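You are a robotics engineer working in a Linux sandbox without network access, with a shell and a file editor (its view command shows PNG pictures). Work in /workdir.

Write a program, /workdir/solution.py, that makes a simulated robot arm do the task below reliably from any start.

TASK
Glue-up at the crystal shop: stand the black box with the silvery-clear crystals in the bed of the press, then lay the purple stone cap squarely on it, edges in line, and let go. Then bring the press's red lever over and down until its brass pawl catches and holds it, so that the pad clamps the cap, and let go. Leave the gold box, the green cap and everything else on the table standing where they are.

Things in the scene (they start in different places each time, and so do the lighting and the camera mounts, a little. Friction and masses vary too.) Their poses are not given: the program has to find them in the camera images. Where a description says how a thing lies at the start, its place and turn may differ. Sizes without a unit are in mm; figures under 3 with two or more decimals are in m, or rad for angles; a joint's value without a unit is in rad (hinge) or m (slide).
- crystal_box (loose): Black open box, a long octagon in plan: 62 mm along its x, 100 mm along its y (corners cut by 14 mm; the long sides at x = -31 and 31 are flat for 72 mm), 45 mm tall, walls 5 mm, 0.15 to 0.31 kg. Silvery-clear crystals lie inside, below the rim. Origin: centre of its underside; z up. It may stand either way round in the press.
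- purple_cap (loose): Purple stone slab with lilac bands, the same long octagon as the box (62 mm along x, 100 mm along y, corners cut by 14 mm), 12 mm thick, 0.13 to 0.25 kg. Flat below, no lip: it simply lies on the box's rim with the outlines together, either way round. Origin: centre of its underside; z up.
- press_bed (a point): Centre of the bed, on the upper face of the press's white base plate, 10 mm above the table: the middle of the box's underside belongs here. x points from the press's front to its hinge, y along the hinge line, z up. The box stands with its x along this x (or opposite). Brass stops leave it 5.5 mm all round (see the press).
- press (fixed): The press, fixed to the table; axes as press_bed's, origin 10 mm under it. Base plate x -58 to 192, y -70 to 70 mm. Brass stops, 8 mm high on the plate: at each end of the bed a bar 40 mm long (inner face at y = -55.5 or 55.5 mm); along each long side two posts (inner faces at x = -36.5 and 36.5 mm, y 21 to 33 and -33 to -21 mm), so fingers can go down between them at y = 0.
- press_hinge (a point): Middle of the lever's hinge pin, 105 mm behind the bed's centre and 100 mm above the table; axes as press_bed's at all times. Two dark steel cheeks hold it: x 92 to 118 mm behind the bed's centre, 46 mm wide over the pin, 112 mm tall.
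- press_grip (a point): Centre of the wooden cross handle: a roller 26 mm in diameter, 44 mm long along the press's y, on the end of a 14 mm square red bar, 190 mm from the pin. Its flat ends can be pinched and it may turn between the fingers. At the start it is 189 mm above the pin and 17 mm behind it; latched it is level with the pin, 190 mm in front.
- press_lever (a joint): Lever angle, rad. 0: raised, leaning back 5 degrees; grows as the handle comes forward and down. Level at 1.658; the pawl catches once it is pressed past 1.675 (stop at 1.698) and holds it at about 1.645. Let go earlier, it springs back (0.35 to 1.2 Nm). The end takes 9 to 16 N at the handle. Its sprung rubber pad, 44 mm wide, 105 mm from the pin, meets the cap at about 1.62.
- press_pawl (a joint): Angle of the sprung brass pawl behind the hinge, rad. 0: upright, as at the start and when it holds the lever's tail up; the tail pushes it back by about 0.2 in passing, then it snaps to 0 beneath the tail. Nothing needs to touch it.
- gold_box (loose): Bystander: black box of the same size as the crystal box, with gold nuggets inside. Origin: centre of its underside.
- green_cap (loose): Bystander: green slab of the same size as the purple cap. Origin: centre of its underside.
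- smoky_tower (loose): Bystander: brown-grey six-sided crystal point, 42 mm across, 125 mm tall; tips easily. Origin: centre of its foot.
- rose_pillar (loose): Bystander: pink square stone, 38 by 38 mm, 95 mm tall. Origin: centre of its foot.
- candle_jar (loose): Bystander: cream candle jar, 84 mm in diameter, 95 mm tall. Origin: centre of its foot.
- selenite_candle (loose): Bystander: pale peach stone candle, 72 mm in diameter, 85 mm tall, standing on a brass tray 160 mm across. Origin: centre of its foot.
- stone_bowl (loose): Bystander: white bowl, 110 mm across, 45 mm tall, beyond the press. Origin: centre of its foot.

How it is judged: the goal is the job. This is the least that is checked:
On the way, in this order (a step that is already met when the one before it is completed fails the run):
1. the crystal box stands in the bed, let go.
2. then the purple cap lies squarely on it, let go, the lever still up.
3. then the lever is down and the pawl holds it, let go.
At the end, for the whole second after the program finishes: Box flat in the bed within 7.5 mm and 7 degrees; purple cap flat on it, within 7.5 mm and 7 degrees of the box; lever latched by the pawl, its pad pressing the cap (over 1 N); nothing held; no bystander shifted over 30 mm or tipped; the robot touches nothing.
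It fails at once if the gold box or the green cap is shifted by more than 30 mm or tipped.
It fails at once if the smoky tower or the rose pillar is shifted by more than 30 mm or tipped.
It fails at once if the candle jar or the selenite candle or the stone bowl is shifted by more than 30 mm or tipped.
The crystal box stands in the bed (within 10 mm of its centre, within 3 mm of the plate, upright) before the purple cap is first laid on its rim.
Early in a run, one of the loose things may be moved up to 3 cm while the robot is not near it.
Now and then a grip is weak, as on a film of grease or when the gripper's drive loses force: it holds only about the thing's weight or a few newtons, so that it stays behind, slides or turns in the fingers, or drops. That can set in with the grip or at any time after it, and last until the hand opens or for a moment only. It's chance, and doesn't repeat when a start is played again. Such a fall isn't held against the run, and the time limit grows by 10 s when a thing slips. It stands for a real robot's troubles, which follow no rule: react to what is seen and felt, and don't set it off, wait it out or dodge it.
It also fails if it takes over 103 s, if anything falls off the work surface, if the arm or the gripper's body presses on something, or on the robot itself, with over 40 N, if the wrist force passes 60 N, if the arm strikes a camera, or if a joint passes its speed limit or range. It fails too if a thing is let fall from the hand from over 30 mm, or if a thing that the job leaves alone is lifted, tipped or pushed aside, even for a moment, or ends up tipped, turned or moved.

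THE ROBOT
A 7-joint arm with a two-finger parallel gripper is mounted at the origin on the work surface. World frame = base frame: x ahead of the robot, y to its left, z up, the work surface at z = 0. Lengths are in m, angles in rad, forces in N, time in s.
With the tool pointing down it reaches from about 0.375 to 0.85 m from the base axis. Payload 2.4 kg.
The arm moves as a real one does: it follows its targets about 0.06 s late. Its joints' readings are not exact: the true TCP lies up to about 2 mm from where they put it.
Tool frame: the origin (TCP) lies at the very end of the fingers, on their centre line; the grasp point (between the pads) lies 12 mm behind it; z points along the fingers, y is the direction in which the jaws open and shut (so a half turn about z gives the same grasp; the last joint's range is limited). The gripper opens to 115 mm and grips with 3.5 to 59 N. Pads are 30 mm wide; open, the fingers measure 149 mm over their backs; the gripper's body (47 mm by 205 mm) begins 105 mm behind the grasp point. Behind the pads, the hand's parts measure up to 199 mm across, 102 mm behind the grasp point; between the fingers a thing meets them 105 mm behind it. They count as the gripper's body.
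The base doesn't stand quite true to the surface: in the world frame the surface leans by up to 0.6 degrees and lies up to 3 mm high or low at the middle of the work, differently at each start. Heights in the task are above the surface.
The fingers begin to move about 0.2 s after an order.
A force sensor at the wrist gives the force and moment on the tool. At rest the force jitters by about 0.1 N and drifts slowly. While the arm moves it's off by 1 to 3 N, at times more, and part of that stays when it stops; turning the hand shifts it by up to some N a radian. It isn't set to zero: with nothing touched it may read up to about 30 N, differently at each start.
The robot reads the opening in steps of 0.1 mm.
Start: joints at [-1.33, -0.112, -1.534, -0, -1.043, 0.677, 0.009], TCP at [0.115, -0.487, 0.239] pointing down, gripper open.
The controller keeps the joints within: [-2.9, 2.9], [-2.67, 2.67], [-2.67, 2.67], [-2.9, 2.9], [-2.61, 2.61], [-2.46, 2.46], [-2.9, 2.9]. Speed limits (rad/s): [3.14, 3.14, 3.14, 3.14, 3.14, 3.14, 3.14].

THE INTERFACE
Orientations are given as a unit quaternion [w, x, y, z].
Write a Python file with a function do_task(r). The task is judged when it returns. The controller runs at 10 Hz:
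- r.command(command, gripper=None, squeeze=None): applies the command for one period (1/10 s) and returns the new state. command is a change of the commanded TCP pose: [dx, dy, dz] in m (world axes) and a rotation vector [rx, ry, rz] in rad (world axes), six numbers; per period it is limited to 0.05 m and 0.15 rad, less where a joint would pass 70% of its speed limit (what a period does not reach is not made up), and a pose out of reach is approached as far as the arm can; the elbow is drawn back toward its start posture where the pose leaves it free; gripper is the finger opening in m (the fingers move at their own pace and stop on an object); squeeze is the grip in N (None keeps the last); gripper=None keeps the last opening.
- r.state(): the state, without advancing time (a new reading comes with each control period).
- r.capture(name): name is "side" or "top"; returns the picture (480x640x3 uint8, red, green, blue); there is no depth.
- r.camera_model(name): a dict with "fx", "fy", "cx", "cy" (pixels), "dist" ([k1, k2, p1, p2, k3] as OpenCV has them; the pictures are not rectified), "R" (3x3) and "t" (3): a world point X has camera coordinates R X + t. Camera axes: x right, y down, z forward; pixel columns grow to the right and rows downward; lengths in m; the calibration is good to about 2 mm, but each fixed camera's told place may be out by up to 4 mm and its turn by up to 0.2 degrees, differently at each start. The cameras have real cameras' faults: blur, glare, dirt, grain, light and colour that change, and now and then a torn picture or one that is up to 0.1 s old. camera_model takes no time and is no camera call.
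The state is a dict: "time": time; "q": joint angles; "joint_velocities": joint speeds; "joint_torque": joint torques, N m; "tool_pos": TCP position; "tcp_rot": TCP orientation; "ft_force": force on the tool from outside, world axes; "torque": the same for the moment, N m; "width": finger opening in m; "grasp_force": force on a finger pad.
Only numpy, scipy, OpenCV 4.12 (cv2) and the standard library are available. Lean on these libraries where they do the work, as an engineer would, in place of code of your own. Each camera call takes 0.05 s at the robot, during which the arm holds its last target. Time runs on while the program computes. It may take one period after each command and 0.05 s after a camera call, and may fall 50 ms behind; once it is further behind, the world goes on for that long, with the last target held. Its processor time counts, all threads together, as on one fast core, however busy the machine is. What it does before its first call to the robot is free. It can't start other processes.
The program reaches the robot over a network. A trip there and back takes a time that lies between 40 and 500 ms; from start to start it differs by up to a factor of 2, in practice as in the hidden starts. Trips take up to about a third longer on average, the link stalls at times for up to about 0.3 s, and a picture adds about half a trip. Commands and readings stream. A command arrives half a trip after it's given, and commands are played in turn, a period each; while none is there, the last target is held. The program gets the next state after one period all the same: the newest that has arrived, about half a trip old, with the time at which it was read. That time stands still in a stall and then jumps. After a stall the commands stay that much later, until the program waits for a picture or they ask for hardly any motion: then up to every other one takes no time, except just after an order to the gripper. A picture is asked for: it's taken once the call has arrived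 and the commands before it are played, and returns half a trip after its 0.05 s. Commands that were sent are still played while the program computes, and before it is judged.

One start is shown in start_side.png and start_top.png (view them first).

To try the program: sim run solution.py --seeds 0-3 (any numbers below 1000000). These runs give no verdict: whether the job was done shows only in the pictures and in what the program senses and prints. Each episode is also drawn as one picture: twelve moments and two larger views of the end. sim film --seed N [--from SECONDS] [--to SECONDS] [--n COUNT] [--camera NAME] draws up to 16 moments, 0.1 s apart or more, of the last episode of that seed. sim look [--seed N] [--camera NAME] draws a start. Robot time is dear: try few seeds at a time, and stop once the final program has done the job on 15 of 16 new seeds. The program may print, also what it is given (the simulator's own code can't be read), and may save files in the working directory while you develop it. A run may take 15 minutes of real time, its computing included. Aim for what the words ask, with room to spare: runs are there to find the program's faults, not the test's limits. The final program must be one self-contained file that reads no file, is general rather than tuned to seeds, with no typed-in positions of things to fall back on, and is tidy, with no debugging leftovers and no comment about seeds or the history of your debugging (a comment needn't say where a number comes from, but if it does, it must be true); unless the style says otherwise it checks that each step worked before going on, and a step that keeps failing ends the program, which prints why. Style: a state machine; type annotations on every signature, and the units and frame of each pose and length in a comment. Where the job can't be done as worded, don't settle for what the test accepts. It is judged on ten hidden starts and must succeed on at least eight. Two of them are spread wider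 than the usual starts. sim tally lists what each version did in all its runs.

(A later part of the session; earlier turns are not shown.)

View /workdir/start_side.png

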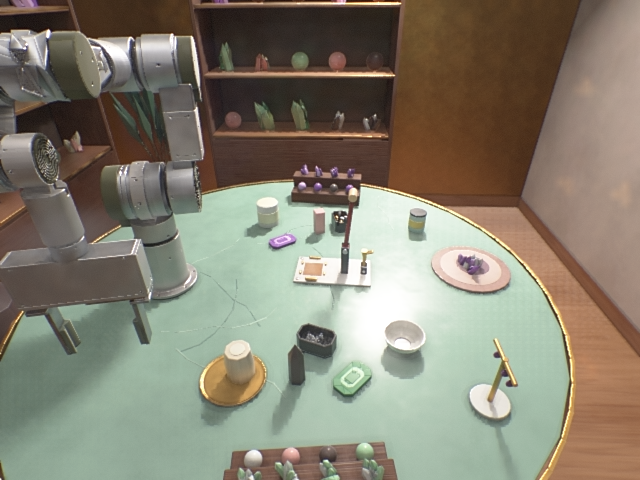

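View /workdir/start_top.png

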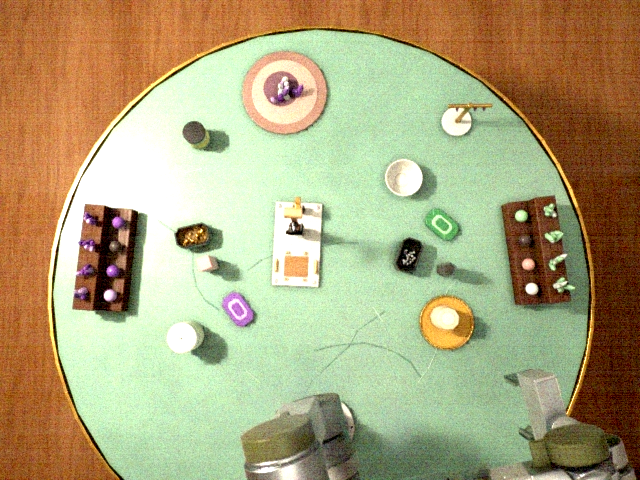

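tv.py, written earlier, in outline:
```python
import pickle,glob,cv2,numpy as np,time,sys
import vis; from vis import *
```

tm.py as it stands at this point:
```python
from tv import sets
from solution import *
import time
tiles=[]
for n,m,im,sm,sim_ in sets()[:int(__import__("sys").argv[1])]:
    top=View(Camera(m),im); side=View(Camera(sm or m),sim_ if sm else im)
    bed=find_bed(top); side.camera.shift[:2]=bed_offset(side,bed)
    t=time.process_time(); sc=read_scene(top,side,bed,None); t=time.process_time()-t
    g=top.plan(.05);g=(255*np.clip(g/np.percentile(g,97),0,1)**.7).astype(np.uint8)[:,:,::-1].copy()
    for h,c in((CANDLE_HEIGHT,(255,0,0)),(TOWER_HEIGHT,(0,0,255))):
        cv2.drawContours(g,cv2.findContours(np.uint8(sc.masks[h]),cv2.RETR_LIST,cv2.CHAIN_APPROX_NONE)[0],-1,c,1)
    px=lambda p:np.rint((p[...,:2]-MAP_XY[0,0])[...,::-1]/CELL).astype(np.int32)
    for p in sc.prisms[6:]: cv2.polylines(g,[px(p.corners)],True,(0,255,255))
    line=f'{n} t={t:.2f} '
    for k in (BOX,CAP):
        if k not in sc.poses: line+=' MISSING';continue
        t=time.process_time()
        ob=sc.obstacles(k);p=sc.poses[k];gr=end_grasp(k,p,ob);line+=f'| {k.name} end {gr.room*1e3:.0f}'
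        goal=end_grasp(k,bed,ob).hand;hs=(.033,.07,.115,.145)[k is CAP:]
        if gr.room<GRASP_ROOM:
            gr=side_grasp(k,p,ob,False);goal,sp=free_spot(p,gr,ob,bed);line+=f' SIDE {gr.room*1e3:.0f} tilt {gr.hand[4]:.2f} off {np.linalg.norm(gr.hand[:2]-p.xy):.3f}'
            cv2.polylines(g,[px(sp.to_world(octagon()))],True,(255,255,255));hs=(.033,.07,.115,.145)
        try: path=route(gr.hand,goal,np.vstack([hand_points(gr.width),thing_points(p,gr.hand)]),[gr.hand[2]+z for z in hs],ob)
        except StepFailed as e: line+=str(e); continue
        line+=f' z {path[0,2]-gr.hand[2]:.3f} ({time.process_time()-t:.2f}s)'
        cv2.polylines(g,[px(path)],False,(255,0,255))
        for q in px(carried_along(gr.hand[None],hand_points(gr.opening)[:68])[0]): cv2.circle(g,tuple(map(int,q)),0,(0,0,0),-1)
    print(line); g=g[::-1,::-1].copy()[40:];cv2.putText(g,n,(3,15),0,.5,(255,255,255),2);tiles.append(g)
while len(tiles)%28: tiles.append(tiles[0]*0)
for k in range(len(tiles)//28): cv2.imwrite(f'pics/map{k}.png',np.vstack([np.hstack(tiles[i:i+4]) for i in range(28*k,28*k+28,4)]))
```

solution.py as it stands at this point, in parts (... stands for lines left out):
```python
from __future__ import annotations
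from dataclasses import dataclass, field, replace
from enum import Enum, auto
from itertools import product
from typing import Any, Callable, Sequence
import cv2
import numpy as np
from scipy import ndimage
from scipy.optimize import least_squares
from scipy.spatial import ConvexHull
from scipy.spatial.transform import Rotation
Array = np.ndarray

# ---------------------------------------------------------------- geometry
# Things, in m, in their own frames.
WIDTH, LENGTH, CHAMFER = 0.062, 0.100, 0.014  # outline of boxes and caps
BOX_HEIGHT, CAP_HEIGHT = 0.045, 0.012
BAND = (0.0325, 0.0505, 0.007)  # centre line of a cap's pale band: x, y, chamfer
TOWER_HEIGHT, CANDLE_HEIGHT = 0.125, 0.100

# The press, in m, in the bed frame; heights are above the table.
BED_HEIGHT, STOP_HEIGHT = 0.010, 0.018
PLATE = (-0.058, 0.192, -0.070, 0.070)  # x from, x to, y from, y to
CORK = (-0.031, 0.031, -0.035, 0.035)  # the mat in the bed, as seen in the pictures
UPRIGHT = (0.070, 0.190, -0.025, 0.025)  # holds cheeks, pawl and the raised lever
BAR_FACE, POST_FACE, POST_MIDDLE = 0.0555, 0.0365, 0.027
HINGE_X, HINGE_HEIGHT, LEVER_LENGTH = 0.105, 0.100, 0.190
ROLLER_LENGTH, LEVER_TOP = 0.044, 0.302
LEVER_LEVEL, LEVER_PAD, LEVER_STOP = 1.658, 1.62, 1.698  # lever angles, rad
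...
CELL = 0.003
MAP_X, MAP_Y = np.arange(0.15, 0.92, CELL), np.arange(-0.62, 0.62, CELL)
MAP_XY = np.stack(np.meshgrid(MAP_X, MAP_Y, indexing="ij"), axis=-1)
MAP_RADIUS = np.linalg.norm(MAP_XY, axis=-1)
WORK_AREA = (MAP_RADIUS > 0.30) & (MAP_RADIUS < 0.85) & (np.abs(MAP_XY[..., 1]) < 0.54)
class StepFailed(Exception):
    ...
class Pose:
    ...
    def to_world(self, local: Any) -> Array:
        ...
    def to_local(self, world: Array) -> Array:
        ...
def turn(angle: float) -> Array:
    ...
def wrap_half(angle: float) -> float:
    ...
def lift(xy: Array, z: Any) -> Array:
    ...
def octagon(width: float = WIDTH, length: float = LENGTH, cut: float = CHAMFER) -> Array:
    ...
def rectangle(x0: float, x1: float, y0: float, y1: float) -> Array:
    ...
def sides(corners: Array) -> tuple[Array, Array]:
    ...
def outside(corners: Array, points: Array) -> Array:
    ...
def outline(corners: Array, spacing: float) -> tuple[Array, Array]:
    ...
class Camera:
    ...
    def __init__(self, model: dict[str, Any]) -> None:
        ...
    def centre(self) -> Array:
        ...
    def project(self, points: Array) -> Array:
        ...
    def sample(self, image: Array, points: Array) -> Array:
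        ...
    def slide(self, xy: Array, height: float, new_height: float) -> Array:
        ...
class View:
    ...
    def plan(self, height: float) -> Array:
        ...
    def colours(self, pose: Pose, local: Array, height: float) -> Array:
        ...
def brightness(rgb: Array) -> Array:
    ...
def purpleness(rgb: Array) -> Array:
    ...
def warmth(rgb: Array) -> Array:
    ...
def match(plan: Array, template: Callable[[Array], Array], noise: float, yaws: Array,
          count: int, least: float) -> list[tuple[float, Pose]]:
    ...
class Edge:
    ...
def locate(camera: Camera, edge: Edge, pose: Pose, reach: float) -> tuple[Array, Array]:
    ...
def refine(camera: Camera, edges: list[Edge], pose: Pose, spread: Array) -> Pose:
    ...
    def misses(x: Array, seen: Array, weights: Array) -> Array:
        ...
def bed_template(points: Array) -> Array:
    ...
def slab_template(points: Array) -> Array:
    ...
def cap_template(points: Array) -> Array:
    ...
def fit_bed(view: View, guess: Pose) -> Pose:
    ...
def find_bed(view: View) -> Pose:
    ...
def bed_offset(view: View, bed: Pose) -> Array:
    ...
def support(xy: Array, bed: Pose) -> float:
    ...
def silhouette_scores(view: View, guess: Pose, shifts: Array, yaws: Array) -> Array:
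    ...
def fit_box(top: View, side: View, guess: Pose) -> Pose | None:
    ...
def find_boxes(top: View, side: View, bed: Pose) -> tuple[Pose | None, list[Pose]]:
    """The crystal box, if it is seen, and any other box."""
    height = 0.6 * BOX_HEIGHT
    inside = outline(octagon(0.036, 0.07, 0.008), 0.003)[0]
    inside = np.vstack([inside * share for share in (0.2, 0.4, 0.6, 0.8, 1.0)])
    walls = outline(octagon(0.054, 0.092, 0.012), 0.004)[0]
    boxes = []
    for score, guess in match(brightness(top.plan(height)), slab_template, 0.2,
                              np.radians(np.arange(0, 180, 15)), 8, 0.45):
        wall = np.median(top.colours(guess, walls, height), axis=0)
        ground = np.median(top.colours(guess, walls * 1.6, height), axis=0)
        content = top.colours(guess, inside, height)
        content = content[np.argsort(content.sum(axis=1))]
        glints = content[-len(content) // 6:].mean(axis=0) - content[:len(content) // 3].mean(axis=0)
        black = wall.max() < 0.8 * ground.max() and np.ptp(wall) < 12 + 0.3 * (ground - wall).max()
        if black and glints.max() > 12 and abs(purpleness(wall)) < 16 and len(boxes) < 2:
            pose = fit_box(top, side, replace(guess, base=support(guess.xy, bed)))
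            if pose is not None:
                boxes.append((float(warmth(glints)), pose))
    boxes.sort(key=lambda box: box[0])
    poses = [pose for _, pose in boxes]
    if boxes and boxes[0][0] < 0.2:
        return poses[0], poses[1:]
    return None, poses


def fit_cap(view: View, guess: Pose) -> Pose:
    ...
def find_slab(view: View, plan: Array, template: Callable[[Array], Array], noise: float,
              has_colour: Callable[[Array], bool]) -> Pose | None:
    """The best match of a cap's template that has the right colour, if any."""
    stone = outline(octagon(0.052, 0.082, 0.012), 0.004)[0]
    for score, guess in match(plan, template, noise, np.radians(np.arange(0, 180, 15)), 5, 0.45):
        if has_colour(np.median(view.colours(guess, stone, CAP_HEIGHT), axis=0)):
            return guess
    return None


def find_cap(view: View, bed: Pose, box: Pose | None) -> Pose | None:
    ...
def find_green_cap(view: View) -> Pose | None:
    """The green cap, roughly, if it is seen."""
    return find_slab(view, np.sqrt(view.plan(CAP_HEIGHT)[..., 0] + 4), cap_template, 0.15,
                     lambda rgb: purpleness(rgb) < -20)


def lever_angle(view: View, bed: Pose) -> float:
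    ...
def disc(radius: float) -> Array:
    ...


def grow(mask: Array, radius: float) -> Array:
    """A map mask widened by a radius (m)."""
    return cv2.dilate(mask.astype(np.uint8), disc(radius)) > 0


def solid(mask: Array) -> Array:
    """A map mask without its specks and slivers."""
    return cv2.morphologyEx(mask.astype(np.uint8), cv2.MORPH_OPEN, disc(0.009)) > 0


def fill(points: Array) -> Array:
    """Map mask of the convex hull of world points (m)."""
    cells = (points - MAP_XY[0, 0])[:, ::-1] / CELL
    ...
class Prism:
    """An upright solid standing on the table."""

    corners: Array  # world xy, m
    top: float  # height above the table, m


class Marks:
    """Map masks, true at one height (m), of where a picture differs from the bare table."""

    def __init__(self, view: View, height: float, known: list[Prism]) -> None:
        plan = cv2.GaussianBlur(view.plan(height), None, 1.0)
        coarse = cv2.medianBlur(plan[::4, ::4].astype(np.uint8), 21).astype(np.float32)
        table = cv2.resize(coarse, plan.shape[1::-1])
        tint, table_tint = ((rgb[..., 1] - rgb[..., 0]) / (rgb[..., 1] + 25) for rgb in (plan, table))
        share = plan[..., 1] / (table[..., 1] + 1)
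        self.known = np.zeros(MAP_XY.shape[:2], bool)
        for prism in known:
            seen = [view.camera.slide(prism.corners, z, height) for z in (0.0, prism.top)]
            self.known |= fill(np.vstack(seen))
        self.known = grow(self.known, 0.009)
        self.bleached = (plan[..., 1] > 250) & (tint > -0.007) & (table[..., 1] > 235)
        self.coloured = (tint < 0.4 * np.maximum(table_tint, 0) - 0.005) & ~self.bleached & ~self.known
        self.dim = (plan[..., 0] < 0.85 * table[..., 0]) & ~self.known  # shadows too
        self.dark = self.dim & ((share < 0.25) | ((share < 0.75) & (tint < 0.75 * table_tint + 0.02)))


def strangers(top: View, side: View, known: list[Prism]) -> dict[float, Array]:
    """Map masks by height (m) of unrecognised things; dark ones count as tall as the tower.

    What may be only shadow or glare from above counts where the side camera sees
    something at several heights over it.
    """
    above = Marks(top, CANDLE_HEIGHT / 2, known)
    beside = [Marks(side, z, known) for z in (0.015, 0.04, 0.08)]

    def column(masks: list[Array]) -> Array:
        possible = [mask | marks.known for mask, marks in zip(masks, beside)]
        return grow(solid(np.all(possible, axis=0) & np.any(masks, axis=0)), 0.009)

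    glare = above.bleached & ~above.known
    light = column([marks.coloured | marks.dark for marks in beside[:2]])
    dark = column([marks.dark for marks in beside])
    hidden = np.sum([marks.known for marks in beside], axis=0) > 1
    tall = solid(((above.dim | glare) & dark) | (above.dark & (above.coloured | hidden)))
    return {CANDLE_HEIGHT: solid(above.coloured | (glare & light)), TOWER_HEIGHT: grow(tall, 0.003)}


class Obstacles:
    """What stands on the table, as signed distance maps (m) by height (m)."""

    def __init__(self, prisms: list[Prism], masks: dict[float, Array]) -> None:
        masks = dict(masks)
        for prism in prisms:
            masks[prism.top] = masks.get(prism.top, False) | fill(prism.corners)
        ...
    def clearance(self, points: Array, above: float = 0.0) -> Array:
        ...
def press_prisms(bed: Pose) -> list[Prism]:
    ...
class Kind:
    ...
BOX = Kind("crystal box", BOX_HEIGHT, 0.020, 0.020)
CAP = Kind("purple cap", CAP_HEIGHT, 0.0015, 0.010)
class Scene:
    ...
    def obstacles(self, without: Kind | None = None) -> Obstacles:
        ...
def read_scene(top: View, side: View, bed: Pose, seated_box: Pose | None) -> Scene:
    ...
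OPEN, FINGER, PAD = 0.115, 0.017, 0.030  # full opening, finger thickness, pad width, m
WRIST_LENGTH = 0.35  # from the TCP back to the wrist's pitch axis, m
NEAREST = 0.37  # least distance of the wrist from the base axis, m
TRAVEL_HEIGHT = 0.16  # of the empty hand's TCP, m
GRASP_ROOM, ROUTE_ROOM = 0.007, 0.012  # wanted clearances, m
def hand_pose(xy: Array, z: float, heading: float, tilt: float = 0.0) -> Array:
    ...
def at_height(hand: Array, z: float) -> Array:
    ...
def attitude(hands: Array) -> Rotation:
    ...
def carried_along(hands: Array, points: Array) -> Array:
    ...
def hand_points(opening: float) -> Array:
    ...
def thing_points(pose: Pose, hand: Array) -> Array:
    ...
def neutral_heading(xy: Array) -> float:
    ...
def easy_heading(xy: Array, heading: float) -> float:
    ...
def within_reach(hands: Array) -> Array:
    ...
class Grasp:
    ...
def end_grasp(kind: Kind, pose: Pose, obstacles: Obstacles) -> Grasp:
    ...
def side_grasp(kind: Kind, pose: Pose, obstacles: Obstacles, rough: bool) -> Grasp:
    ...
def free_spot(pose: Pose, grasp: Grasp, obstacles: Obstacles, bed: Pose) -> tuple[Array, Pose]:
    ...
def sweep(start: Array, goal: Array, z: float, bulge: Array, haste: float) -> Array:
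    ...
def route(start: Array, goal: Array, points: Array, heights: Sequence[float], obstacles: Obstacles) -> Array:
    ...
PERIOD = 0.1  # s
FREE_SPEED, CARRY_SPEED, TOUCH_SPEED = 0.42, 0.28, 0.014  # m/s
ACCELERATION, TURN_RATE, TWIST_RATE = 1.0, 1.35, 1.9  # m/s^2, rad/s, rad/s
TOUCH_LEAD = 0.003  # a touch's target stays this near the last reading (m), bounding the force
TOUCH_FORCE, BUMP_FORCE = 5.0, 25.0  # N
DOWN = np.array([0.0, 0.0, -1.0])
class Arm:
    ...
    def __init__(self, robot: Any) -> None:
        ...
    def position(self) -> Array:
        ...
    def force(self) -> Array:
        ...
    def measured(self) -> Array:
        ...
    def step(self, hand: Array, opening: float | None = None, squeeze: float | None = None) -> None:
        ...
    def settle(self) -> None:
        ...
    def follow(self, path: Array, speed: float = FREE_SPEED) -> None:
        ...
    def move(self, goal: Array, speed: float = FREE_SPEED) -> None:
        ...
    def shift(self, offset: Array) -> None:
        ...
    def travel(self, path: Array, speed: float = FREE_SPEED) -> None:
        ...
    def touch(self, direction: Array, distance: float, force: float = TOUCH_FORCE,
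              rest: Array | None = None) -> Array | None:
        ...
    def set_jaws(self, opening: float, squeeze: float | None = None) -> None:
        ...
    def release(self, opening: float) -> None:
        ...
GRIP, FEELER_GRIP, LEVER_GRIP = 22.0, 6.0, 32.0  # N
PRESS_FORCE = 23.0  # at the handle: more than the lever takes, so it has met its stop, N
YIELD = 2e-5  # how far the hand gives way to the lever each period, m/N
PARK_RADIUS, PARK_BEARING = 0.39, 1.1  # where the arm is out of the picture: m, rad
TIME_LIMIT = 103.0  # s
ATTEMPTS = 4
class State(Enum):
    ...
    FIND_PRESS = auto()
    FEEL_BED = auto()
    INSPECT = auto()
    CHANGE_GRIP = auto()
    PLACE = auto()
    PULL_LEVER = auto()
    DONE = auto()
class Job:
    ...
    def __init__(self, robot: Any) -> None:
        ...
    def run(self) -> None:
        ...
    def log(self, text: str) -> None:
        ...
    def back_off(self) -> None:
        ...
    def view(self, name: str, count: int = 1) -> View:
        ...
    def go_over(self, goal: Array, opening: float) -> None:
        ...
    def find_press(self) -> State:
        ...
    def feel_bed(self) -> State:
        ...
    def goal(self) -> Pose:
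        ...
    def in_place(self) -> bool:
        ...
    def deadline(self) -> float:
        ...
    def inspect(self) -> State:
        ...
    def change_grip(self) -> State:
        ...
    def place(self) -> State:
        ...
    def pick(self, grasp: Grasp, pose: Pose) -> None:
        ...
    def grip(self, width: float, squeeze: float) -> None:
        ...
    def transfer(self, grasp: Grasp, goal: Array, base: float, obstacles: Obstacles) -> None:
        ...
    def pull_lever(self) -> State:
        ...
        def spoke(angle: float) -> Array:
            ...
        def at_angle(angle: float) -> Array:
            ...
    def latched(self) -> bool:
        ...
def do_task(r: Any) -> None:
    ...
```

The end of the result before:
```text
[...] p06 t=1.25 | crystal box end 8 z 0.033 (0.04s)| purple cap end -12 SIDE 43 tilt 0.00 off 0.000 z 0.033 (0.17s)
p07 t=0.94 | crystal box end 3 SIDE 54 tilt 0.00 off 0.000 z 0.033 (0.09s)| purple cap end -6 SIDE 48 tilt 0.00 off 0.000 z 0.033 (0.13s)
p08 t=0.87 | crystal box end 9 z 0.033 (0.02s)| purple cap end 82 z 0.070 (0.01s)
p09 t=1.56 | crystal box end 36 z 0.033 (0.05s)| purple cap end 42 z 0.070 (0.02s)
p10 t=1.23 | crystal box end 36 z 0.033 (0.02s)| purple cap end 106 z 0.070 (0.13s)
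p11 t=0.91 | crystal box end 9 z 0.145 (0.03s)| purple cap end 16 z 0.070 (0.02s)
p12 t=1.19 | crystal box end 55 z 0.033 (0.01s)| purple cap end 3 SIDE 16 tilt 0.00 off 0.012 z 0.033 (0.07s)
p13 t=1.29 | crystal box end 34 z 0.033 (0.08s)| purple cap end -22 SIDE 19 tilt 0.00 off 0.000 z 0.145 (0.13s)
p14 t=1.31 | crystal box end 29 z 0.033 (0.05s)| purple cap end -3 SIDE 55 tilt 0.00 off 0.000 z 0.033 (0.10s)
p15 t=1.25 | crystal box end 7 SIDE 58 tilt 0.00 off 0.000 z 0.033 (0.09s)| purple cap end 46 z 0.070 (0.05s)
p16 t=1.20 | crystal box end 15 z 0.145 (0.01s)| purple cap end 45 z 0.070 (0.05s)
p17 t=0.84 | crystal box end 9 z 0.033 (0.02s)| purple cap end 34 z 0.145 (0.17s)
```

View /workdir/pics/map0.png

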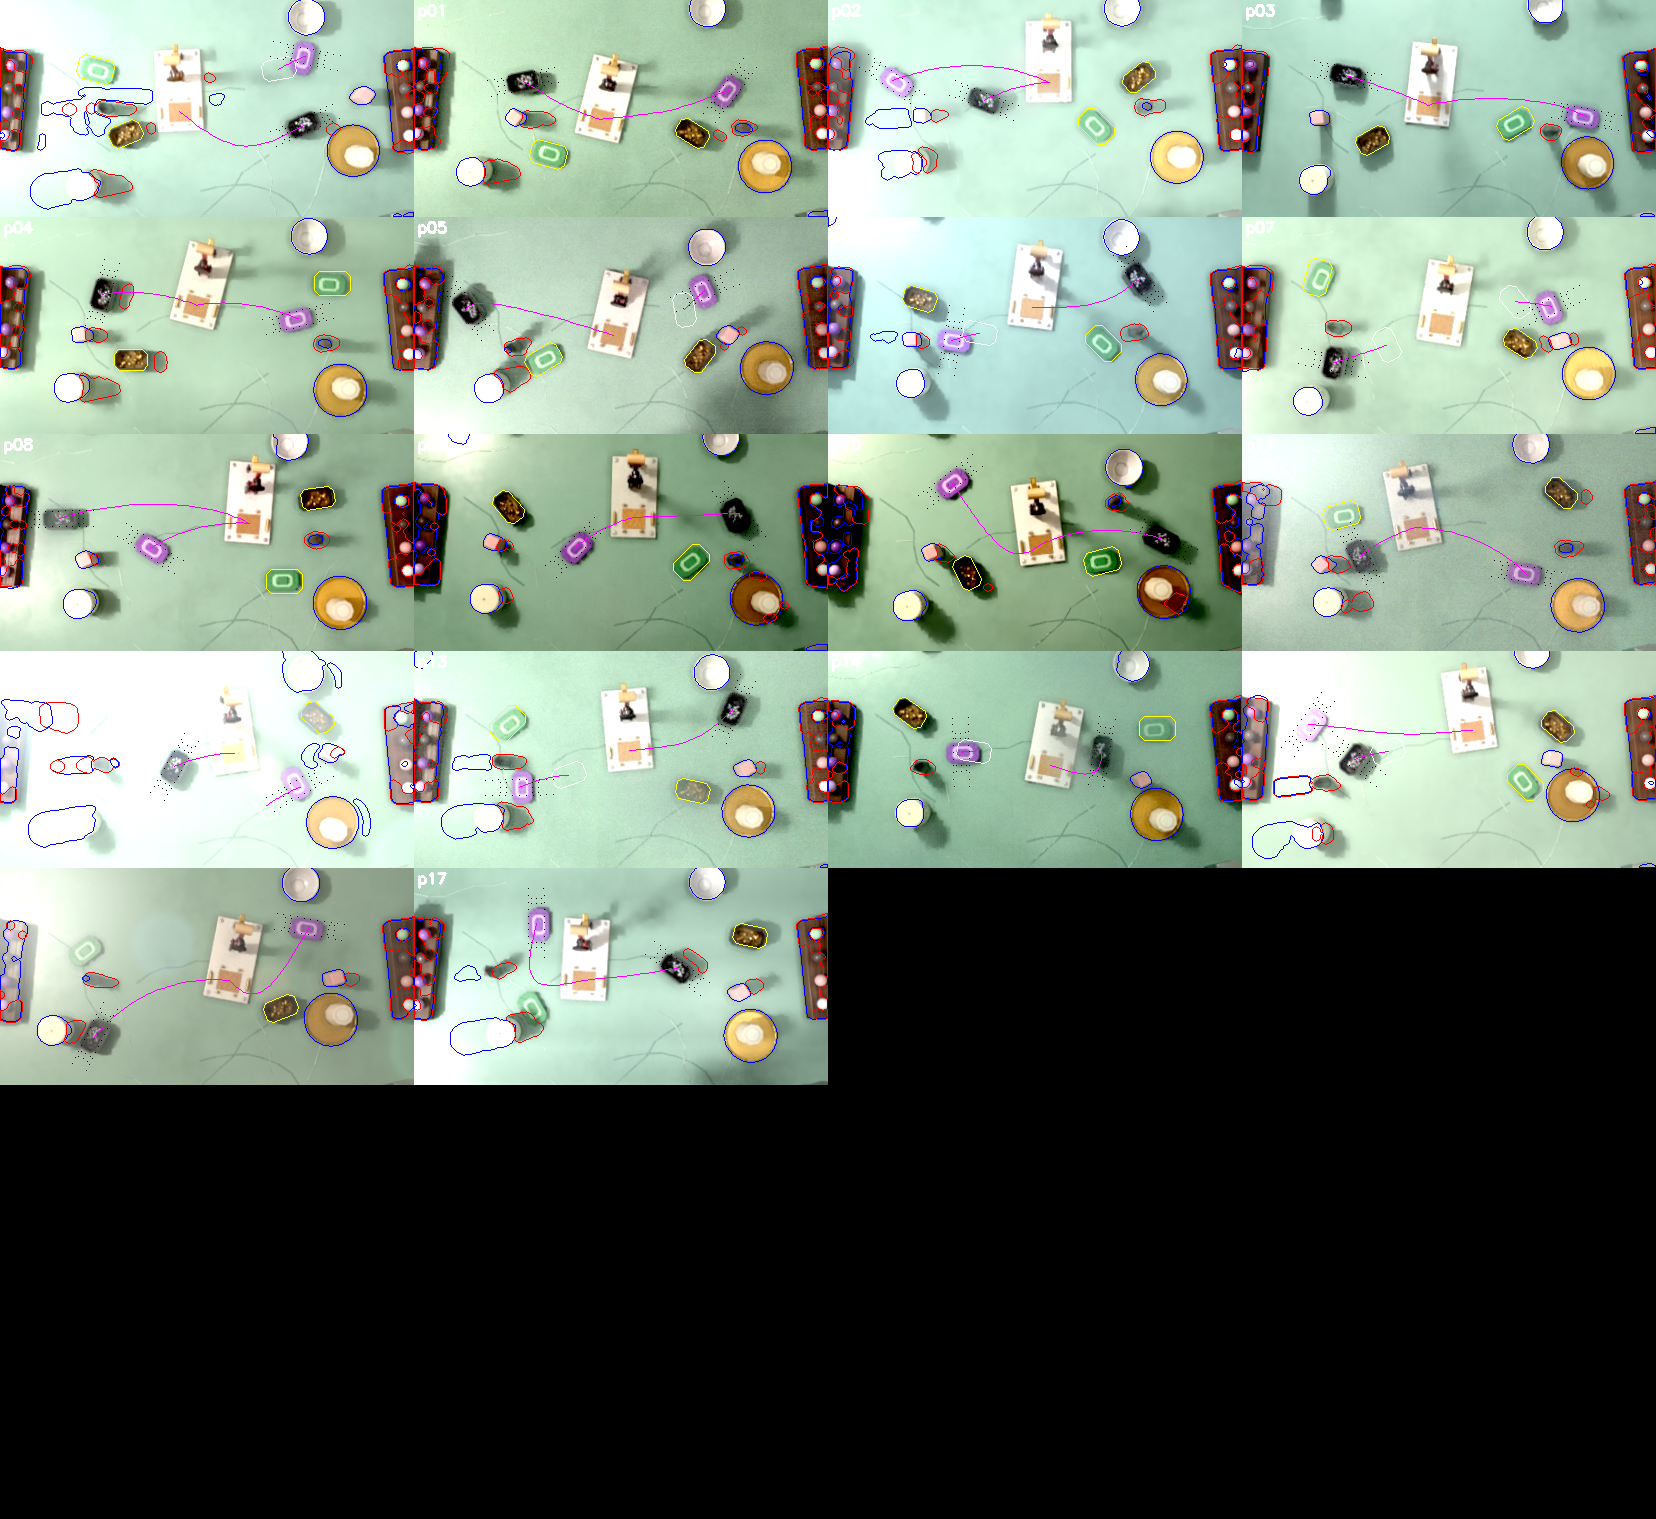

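```bash
cd /workdir; export OPENBLAS_NUM_THREADS=1 OPENCV_FOR_THREADS_NUM=1; python - <<'E'
s=open('solution.py').read()
a=s.index('class Marks');b=s.index('class Obstacles')
s=s[:a]+'''class Marks:
    """Maps, true at one height (m), of how a picture differs from the bare green table."""

    def __init__(self, view: View, height: float, known: list[Prism]) -> None:
        plan = cv2.GaussianBlur(view.plan(height), None, 1.0)
        coarse = cv2.medianBlur(plan[::4, ::4].astype(np.uint8), 21).astype(np.float32)
        table = cv2.resize(coarse, plan.shape[1::-1])
        tint, table_tint = ((rgb[..., 1] - rgb[..., 0]) / (rgb[..., 1] + 25) for rgb in (plan, table))
        silhouettes = [fill(np.vstack([view.camera.slide(prism.corners, z, height) for z in (0.0, prism.top)]))
                       for prism in known]
        self.unknown = ~grow(np.any(silhouettes, axis=0), 0.009)
        self.darkness = np.maximum(1 - plan[..., 1] / (table[..., 1] + 1), 0)
        self.bleached = (plan[..., 1] > 250) & (tint > -0.007) & (table[..., 1] > 235)
        self.coloured = (tint < 0.4 * np.maximum(table_tint, 0) - 0.005) & ~self.bleached & self.unknown


def strangers(top: View, side: View, known: list[Prism]) -> dict[float, Array]:
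    """Map masks, by height (m), of all that is not in `known`.

    Pale things are told by their colour, in the side picture where glare blinds the top
    one. The tower, which from above looks like a shadow, is the darkest upright column.
    """
    above = Marks(top, CANDLE_HEIGHT / 2, known)
    beside = [Marks(side, z, known) for z in (0.012, 0.04, 0.07, 0.1)]
    in_glare = above.bleached & above.unknown & beside[0].coloured & beside[1].coloured
    pale = solid(above.coloured) | grow(solid(in_glare), 0.003)
    column = np.min([marks.darkness for marks in beside], axis=0)
    score = cv2.GaussianBlur((above.darkness * (column + 0.1) * above.unknown), None, 0.01 / CELL)
    score *= WORK_AREA & ~grow(solid(above.coloured | (above.darkness > 0.5), 0.03), 0.012)
    tower = MAP_XY[np.unravel_index(score.argmax(), score.shape)]
    tall = np.linalg.norm(MAP_XY - tower, axis=-1) < TOWER_RADIUS + 0.005
    return {CANDLE_HEIGHT: pale, TOWER_HEIGHT: tall | solid(pale & (above.darkness > 0.4))}


'''+s[b:]
s=s.replace('''def solid(mask: Array) -> Array:
    """A map mask without its specks and slivers."""
    return cv2.morphologyEx(mask.astype(np.uint8), cv2.MORPH_OPEN, disc(0.009)) > 0''','''def solid(mask: Array, radius: float = 0.009) -> Array:
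    """The parts of a map mask that hold a disc of this radius (m)."""
    return cv2.morphologyEx(mask.astype(np.uint8), cv2.MORPH_OPEN, disc(radius)) > 0''')
s=s.replace("TOWER_HEIGHT, CANDLE_HEIGHT = 0.125, 0.100","TOWER_HEIGHT, TOWER_RADIUS = 0.125, 0.021\nCANDLE_HEIGHT = 0.100  # no pale bystander is taller")
open('solution.py','w').write(s)
E
sed -i 's/%28/%20/; s/\/\/28/\/\/20/; s/28\*k,28\*k+28/20*k,20*k+20/' tm.py; python tm.py 18
```

View /workdir/pics/map0.png

```text
p00 t=1.18 | crystal box end 34 z 0.033 (0.01s)| purple cap end -16 SIDE 38 tilt 0.00 off 0.000 z 0.033 (0.34s)
p01 t=1.26 | crystal box end 49 z 0.033 (0.02s)| purple cap end 55 z 0.070 (0.04s)
p02 t=0.93 | crystal box end 53 z 0.033 (0.02s)| purple cap end 15 z 0.070 (0.02s)
p03 t=0.90 | crystal box end 94 z 0.033 (0.02s)| purple cap end 16 z 0.070 (0.02s)
p04 t=0.83 | crystal box end 15 z 0.033 (0.02s)| purple cap end 39 z 0.070 (0.02s)
p05 t=1.49 | crystal box end 9 z 0.033 (0.14s)| purple cap end 3 SIDE 37 tilt 0.00 off 0.000 z 0.033 (0.28s)
p06 t=0.86 | crystal box end 8 z 0.033 (0.05s)| purple cap end 15 z 0.070 (0.01s)
p07 t=1.38 | crystal box end 4 SIDE 55 tilt 0.00 off 0.000 z 0.033 (0.70s)| purple cap end 8 z 0.070 (0.06s)
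p08 t=1.08 | crystal box end 9 z 0.033 (0.02s)| purple cap end 84 z 0.070 (0.01s)
p09 t=1.35 | crystal box end 36 z 0.033 (0.04s)| purple cap end 42 z 0.070 (0.02s)
p10 t=1.66 | crystal box end 36 z 0.033 (0.02s)| purple cap end 106 z 0.070 (0.08s)
p11 t=1.34 | crystal box end 22 z 0.033 (0.02s)| purple cap end 16 z 0.070 (0.02s)
p12 t=1.50 | crystal box end 55 z 0.033 (0.02s)| purple cap end 3 SIDE 16 tilt 0.00 off 0.000 z 0.033 (0.61s)
p13 t=0.93 | crystal box end 34 z 0.033 (0.05s)| purple cap end -12 SIDE 30 tilt 0.00 off 0.000 z 0.145 (0.10s)
p14 t=0.91 | crystal box end 29 z 0.033 (0.04s)| purple cap end -6 SIDE 66 tilt 0.00 off 0.000 z 0.033 (0.57s)
p15 t=1.04 | crystal box end 9 z 0.033 (0.02s)| purple cap end 46 z 0.070 (0.04s)
p16 t=1.15 | crystal box end 44 z 0.033 (0.01s)| purple cap end 45 z 0.070 (0.06s)
p17 t=1.12 | crystal box end 59 z 0.033 (0.02s)| purple cap end 34 z 0.070 (0.05s)
```

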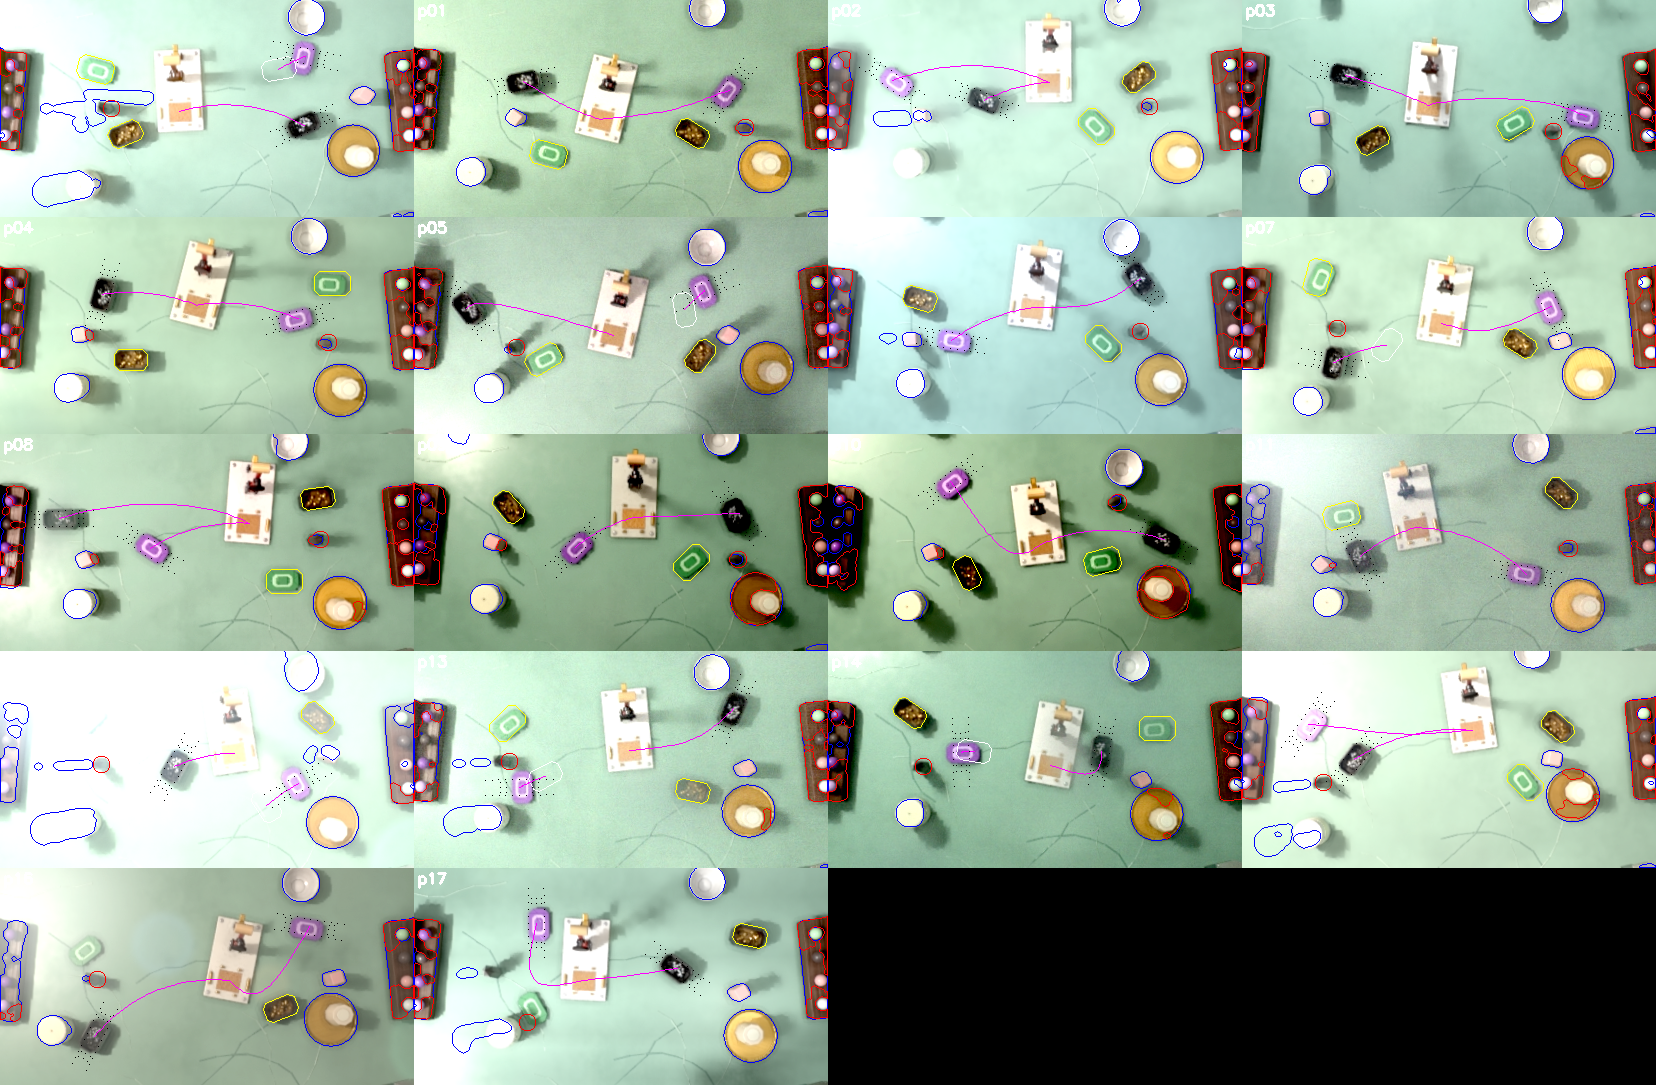

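```bash
cd /workdir; export OPENBLAS_NUM_THREADS=1; python - <<'E'
from tv import sets
from solution import *
rows=[]
for i in (17,13,16):
    n,m,im,sm,sim_=sets()[i]
    top=View(Camera(m),im); side=View(Camera(sm),sim_)
    bed=find_bed(top); side.camera.shift[:2]=bed_offset(side,bed)
    known=press_prisms(bed)
    A=Marks(top,.05,known);B=[Marks(side,z,known) for z in (.012,.04,.07,.1)]
    col=np.min([b.darkness for b in B],0)
    f=lambda a:cv2.resize(np.uint8(np.clip(a,0,255))[40:170,260:400][::-1,::-1],None,fx=3,fy=3)
    g=lambda a:cv2.cvtColor(f(a*255),cv2.COLOR_GRAY2BGR)
    rows.append(np.hstack([f(top.plan(.05)[...,::-1]),f(side.plan(.012)[...,::-1]),g(A.darkness),g(col)]))
cv2.imwrite('pics/z.png',np.vstack(rows))
E
```

View /workdir/pics/z.png

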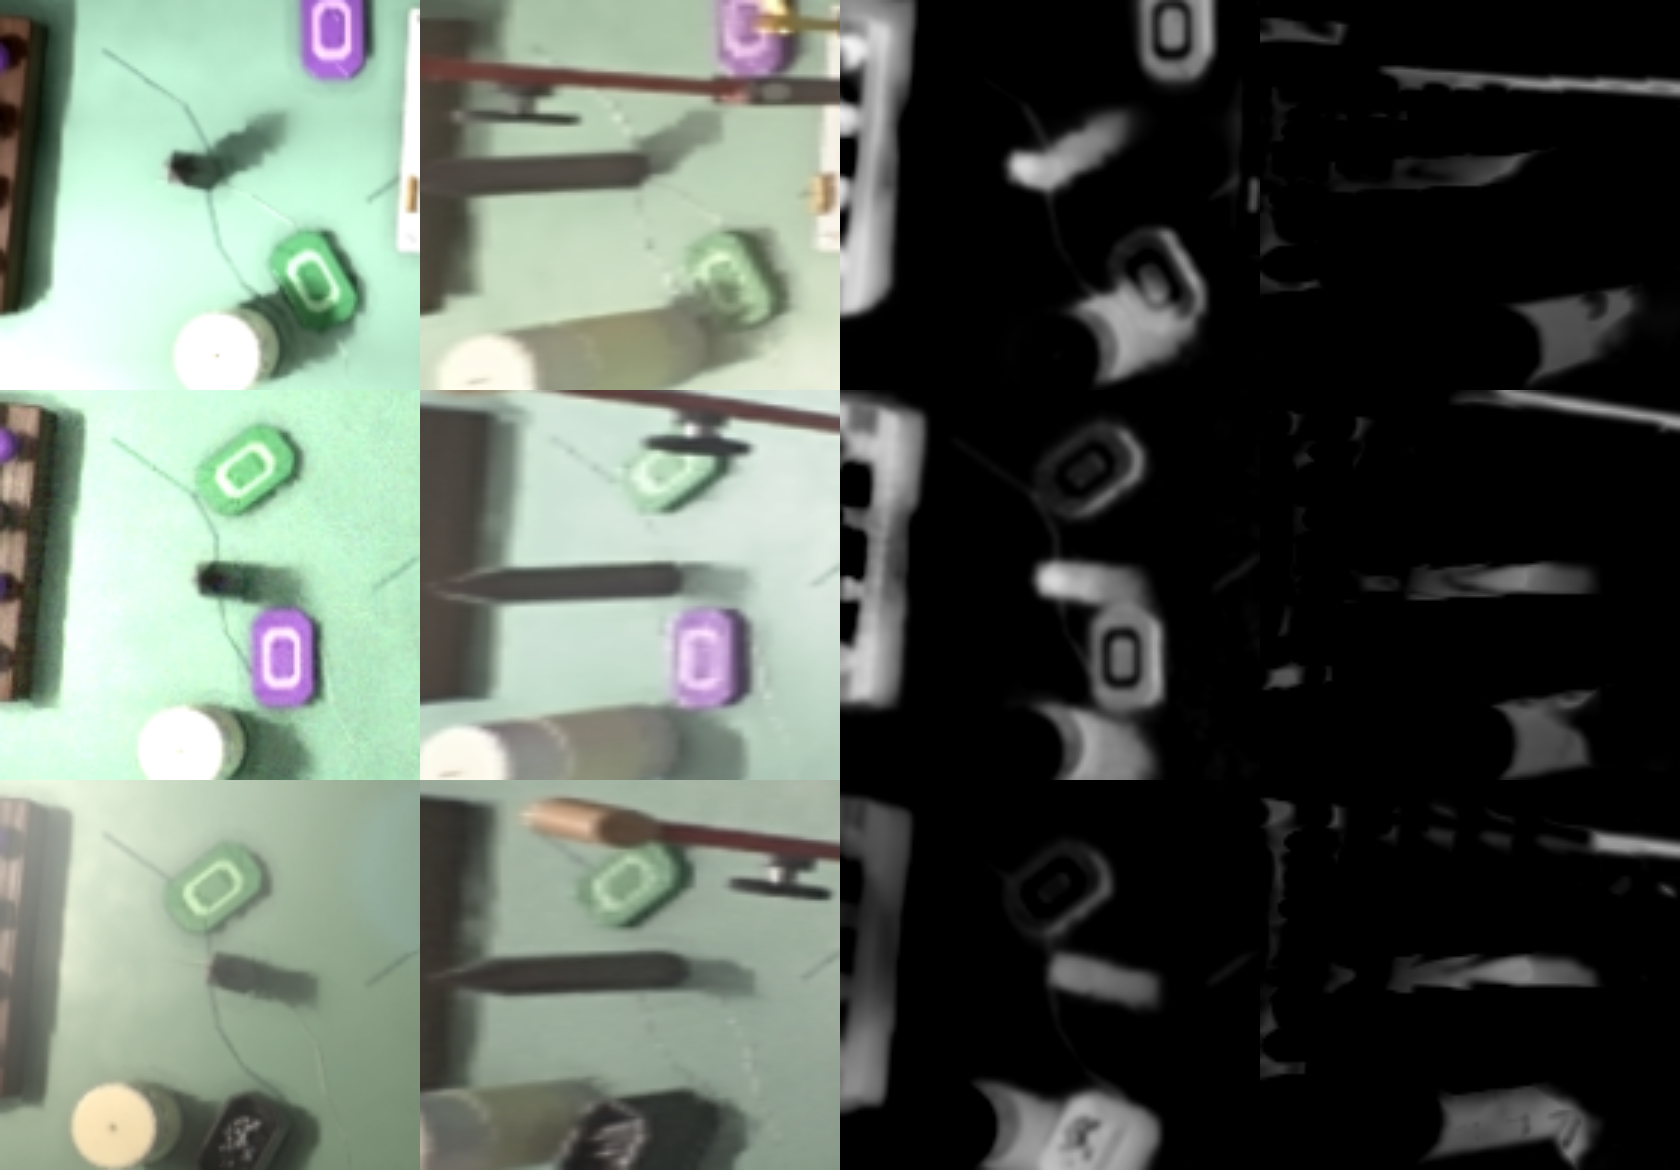

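```bash
cd /workdir; export OPENBLAS_NUM_THREADS=1 OPENCV_FOR_THREADS_NUM=1; python - <<'E'
s=open('solution.py').read()
s=s.replace("coarse = cv2.medianBlur(plan[::4, ::4].astype(np.uint8), 21).astype(np.float32)","ground = view.camera.sample(view.image, lift(MAP_XY[::4, ::4], 0.0))\n        coarse = cv2.medianBlur(ground.astype(np.uint8), 21).astype(np.float32)")
s=s.replace("(0.012, 0.04, 0.07, 0.1)","(0.012, 0.04, 0.08)").replace("(above.darkness * (column + 0.1) * above.unknown)","above.darkness * (column + 0.05) ** 2 * above.unknown")
s=s.replace("beside[0].coloured & beside[1].coloured","beside[1].coloured & (beside[0].coloured | beside[0].bleached)")
s=s.replace("""    return find_slab(view, np.sqrt(view.plan(CAP_HEIGHT)[..., 0] + 4), cap_template, 0.15,
                     lambda rgb: purpleness(rgb) < -20)""","""    plan = np.sqrt(view.plan(CAP_HEIGHT)[..., 0] + 4)
    plan -= cv2.GaussianBlur(plan, None, 0.012 / CELL)  # so that a shadow across it matters less
    return find_slab(view, plan, cap_template, 0.15, lambda rgb: purpleness(rgb) < -20)""")
s=s.replace("for score, guess in","for _, guess in")
open('solution.py','w').write(s)
E
python tm.py 18 | cut -c1-150; python - <<'E'
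from tv import sets
from solution import *
for n,m,im,sm,sim_ in sets():
    a=find_green_cap(View(Camera(m),im)); b=sm and find_green_cap(View(Camera(sm),sim_))
    print(n,a and a.xy.round(2),b and b.xy.round(2),end=' | ')
    if sm: print(lever_angle(View(Camera(sm),sim_),find_bed(View(Camera(m),im))))
E
```

View /workdir/pics/map0.png

```text
p00 t=1.24 | crystal box end 34 z 0.033 (0.02s)| purple cap end -16 SIDE 38 tilt 0.00 off 0.000 z 0.033 (0.14s)
p01 t=0.90 | crystal box end 49 z 0.033 (0.02s)| purple cap end 55 z 0.070 (0.03s)
p02 t=0.97 | crystal box end 53 z 0.033 (0.01s)| purple cap end 15 z 0.070 (0.01s)
p03 t=1.08 | crystal box end 94 z 0.033 (0.03s)| purple cap end 17 z 0.070 (0.03s)
p04 t=1.00 | crystal box end 15 z 0.033 (0.01s)| purple cap end 39 z 0.070 (0.01s)
p05 t=1.04 | crystal box end 9 z 0.033 (0.07s)| purple cap end 3 SIDE 37 tilt 0.00 off 0.000 z 0.033 (0.12s)
p06 t=0.86 | crystal box end 8 z 0.033 (0.04s)| purple cap end 15 z 0.070 (0.01s)
p07 t=1.00 | crystal box end 3 SIDE 52 tilt 0.00 off 0.000 z 0.033 (0.48s)| purple cap end 8 z 0.070 (0.03s)
p08 t=0.84 | crystal box end 9 z 0.033 (0.02s)| purple cap end 84 z 0.070 (0.01s)
p09 t=0.85 | crystal box end 38 z 0.033 (0.02s)| purple cap end 42 z 0.070 (0.01s)
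p10 t=1.05 | crystal box end 36 z 0.033 (0.01s)| purple cap end 106 z 0.070 (0.05s)
p11 t=1.39 | crystal box end 22 z 0.033 (0.02s)| purple cap end 16 z 0.070 (0.02s)
p12 t=1.18 | crystal box end 55 z 0.033 (0.01s)| purple cap end 3 SIDE 16 tilt 0.00 off 0.000 z 0.033 (0.12s)
p13 t=0.92 | crystal box end 34 z 0.033 (0.04s)| purple cap end 6 SIDE 30 tilt 0.00 off 0.000 z 0.033 (0.08s)
p14 t=1.03 | crystal box end 29 z 0.033 (0.04s)| purple cap end -3 SIDE 72 tilt 0.00 off 0.000 z 0.033 (0.08s)
p15 t=0.99 | crystal box end 9 z 0.033 (0.02s)| purple cap end 46 z 0.070 (0.04s)
p16 t=1.43 | crystal box end 44 z 0.033 (0.02s)| purple cap end 45 z 0.070 (0.09s)
p17 t=1.25 | crystal box end 58 z 0.033 (0.03s)| purple cap end 34 z 0.070 (0.07s)
p00 [0.59 0.33] None | 0.0
p01 [0.34 0.22] None | 0.04994117647058823
p02 [ 0.42 -0.18] None | 0.04994117647058823
p03 [ 0.43 -0.2 ] [ 0.43 -0.21] | 0.0
p04 [ 0.6  -0.38] None | 0.0
p05 [0.37 0.23] None | 0.0
p06 [ 0.42 -0.21] [ 0.42 -0.21] | 0.0
p07 [0.62 0.39] None | 0.04994117647058823
p08 [ 0.36 -0.23] None | 0.0
p09 [ 0.41 -0.21] None | 0.0
p10 [ 0.42 -0.2 ] [ 0.42 -0.19] | 0.0
p11 [0.56 0.32] None | 0.0
p12 None None | 0.0
p13 [0.58 0.34] None | 0.04994117647058823
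p14 [ 0.57 -0.37] None | 0.0
p15 [ 0.41 -0.23] None | 0.09988235294117646
p16 [0.56 0.37] None | 0.0
p17 None None | 0.0
100 [ 0.44 -0.2 ] None | 101 [ 0.57 -0.35] None | 102 [0.34 0.23] None | 103 [0.44 0.24] None | 104 [ 0.37 -0.23] None | 105 [0.38 0.21] None | 106 [ 0.42 -0.22] None | 107 [0.45 0.21] None | 108 [0.34 0.2 ] None | 109 [0.36 0.21] None | 110 [ 0.56 -0.39] None | 111 [ 0.41 -0.17] None | 112 [0.35 0.21] None | 113 [ 0.39 -0.25] None | 114 [ 0.44 -0.21] None | 115 [0.57 0.33] None | 116 None None | 117 [0.42 0.18] None | 118 None None | 119 [ 0.57 -0.36] None | 120 [0.58 0.36] None | 121 [0.35 0.24] None | 122 [0.38 0.2 ] None | 123 [ 0.57 -0.36] None | 124 [ 0.4  -0.25] None | 125 None None | 126 [ 0.39 -0.24] None | 127 [ 0.57 -0.35] None | 128 None None | 129 [ 0.42 -0.28] None | 130 [0.4  0.23] None | 131 [ 0.61 -0.37] None |
```

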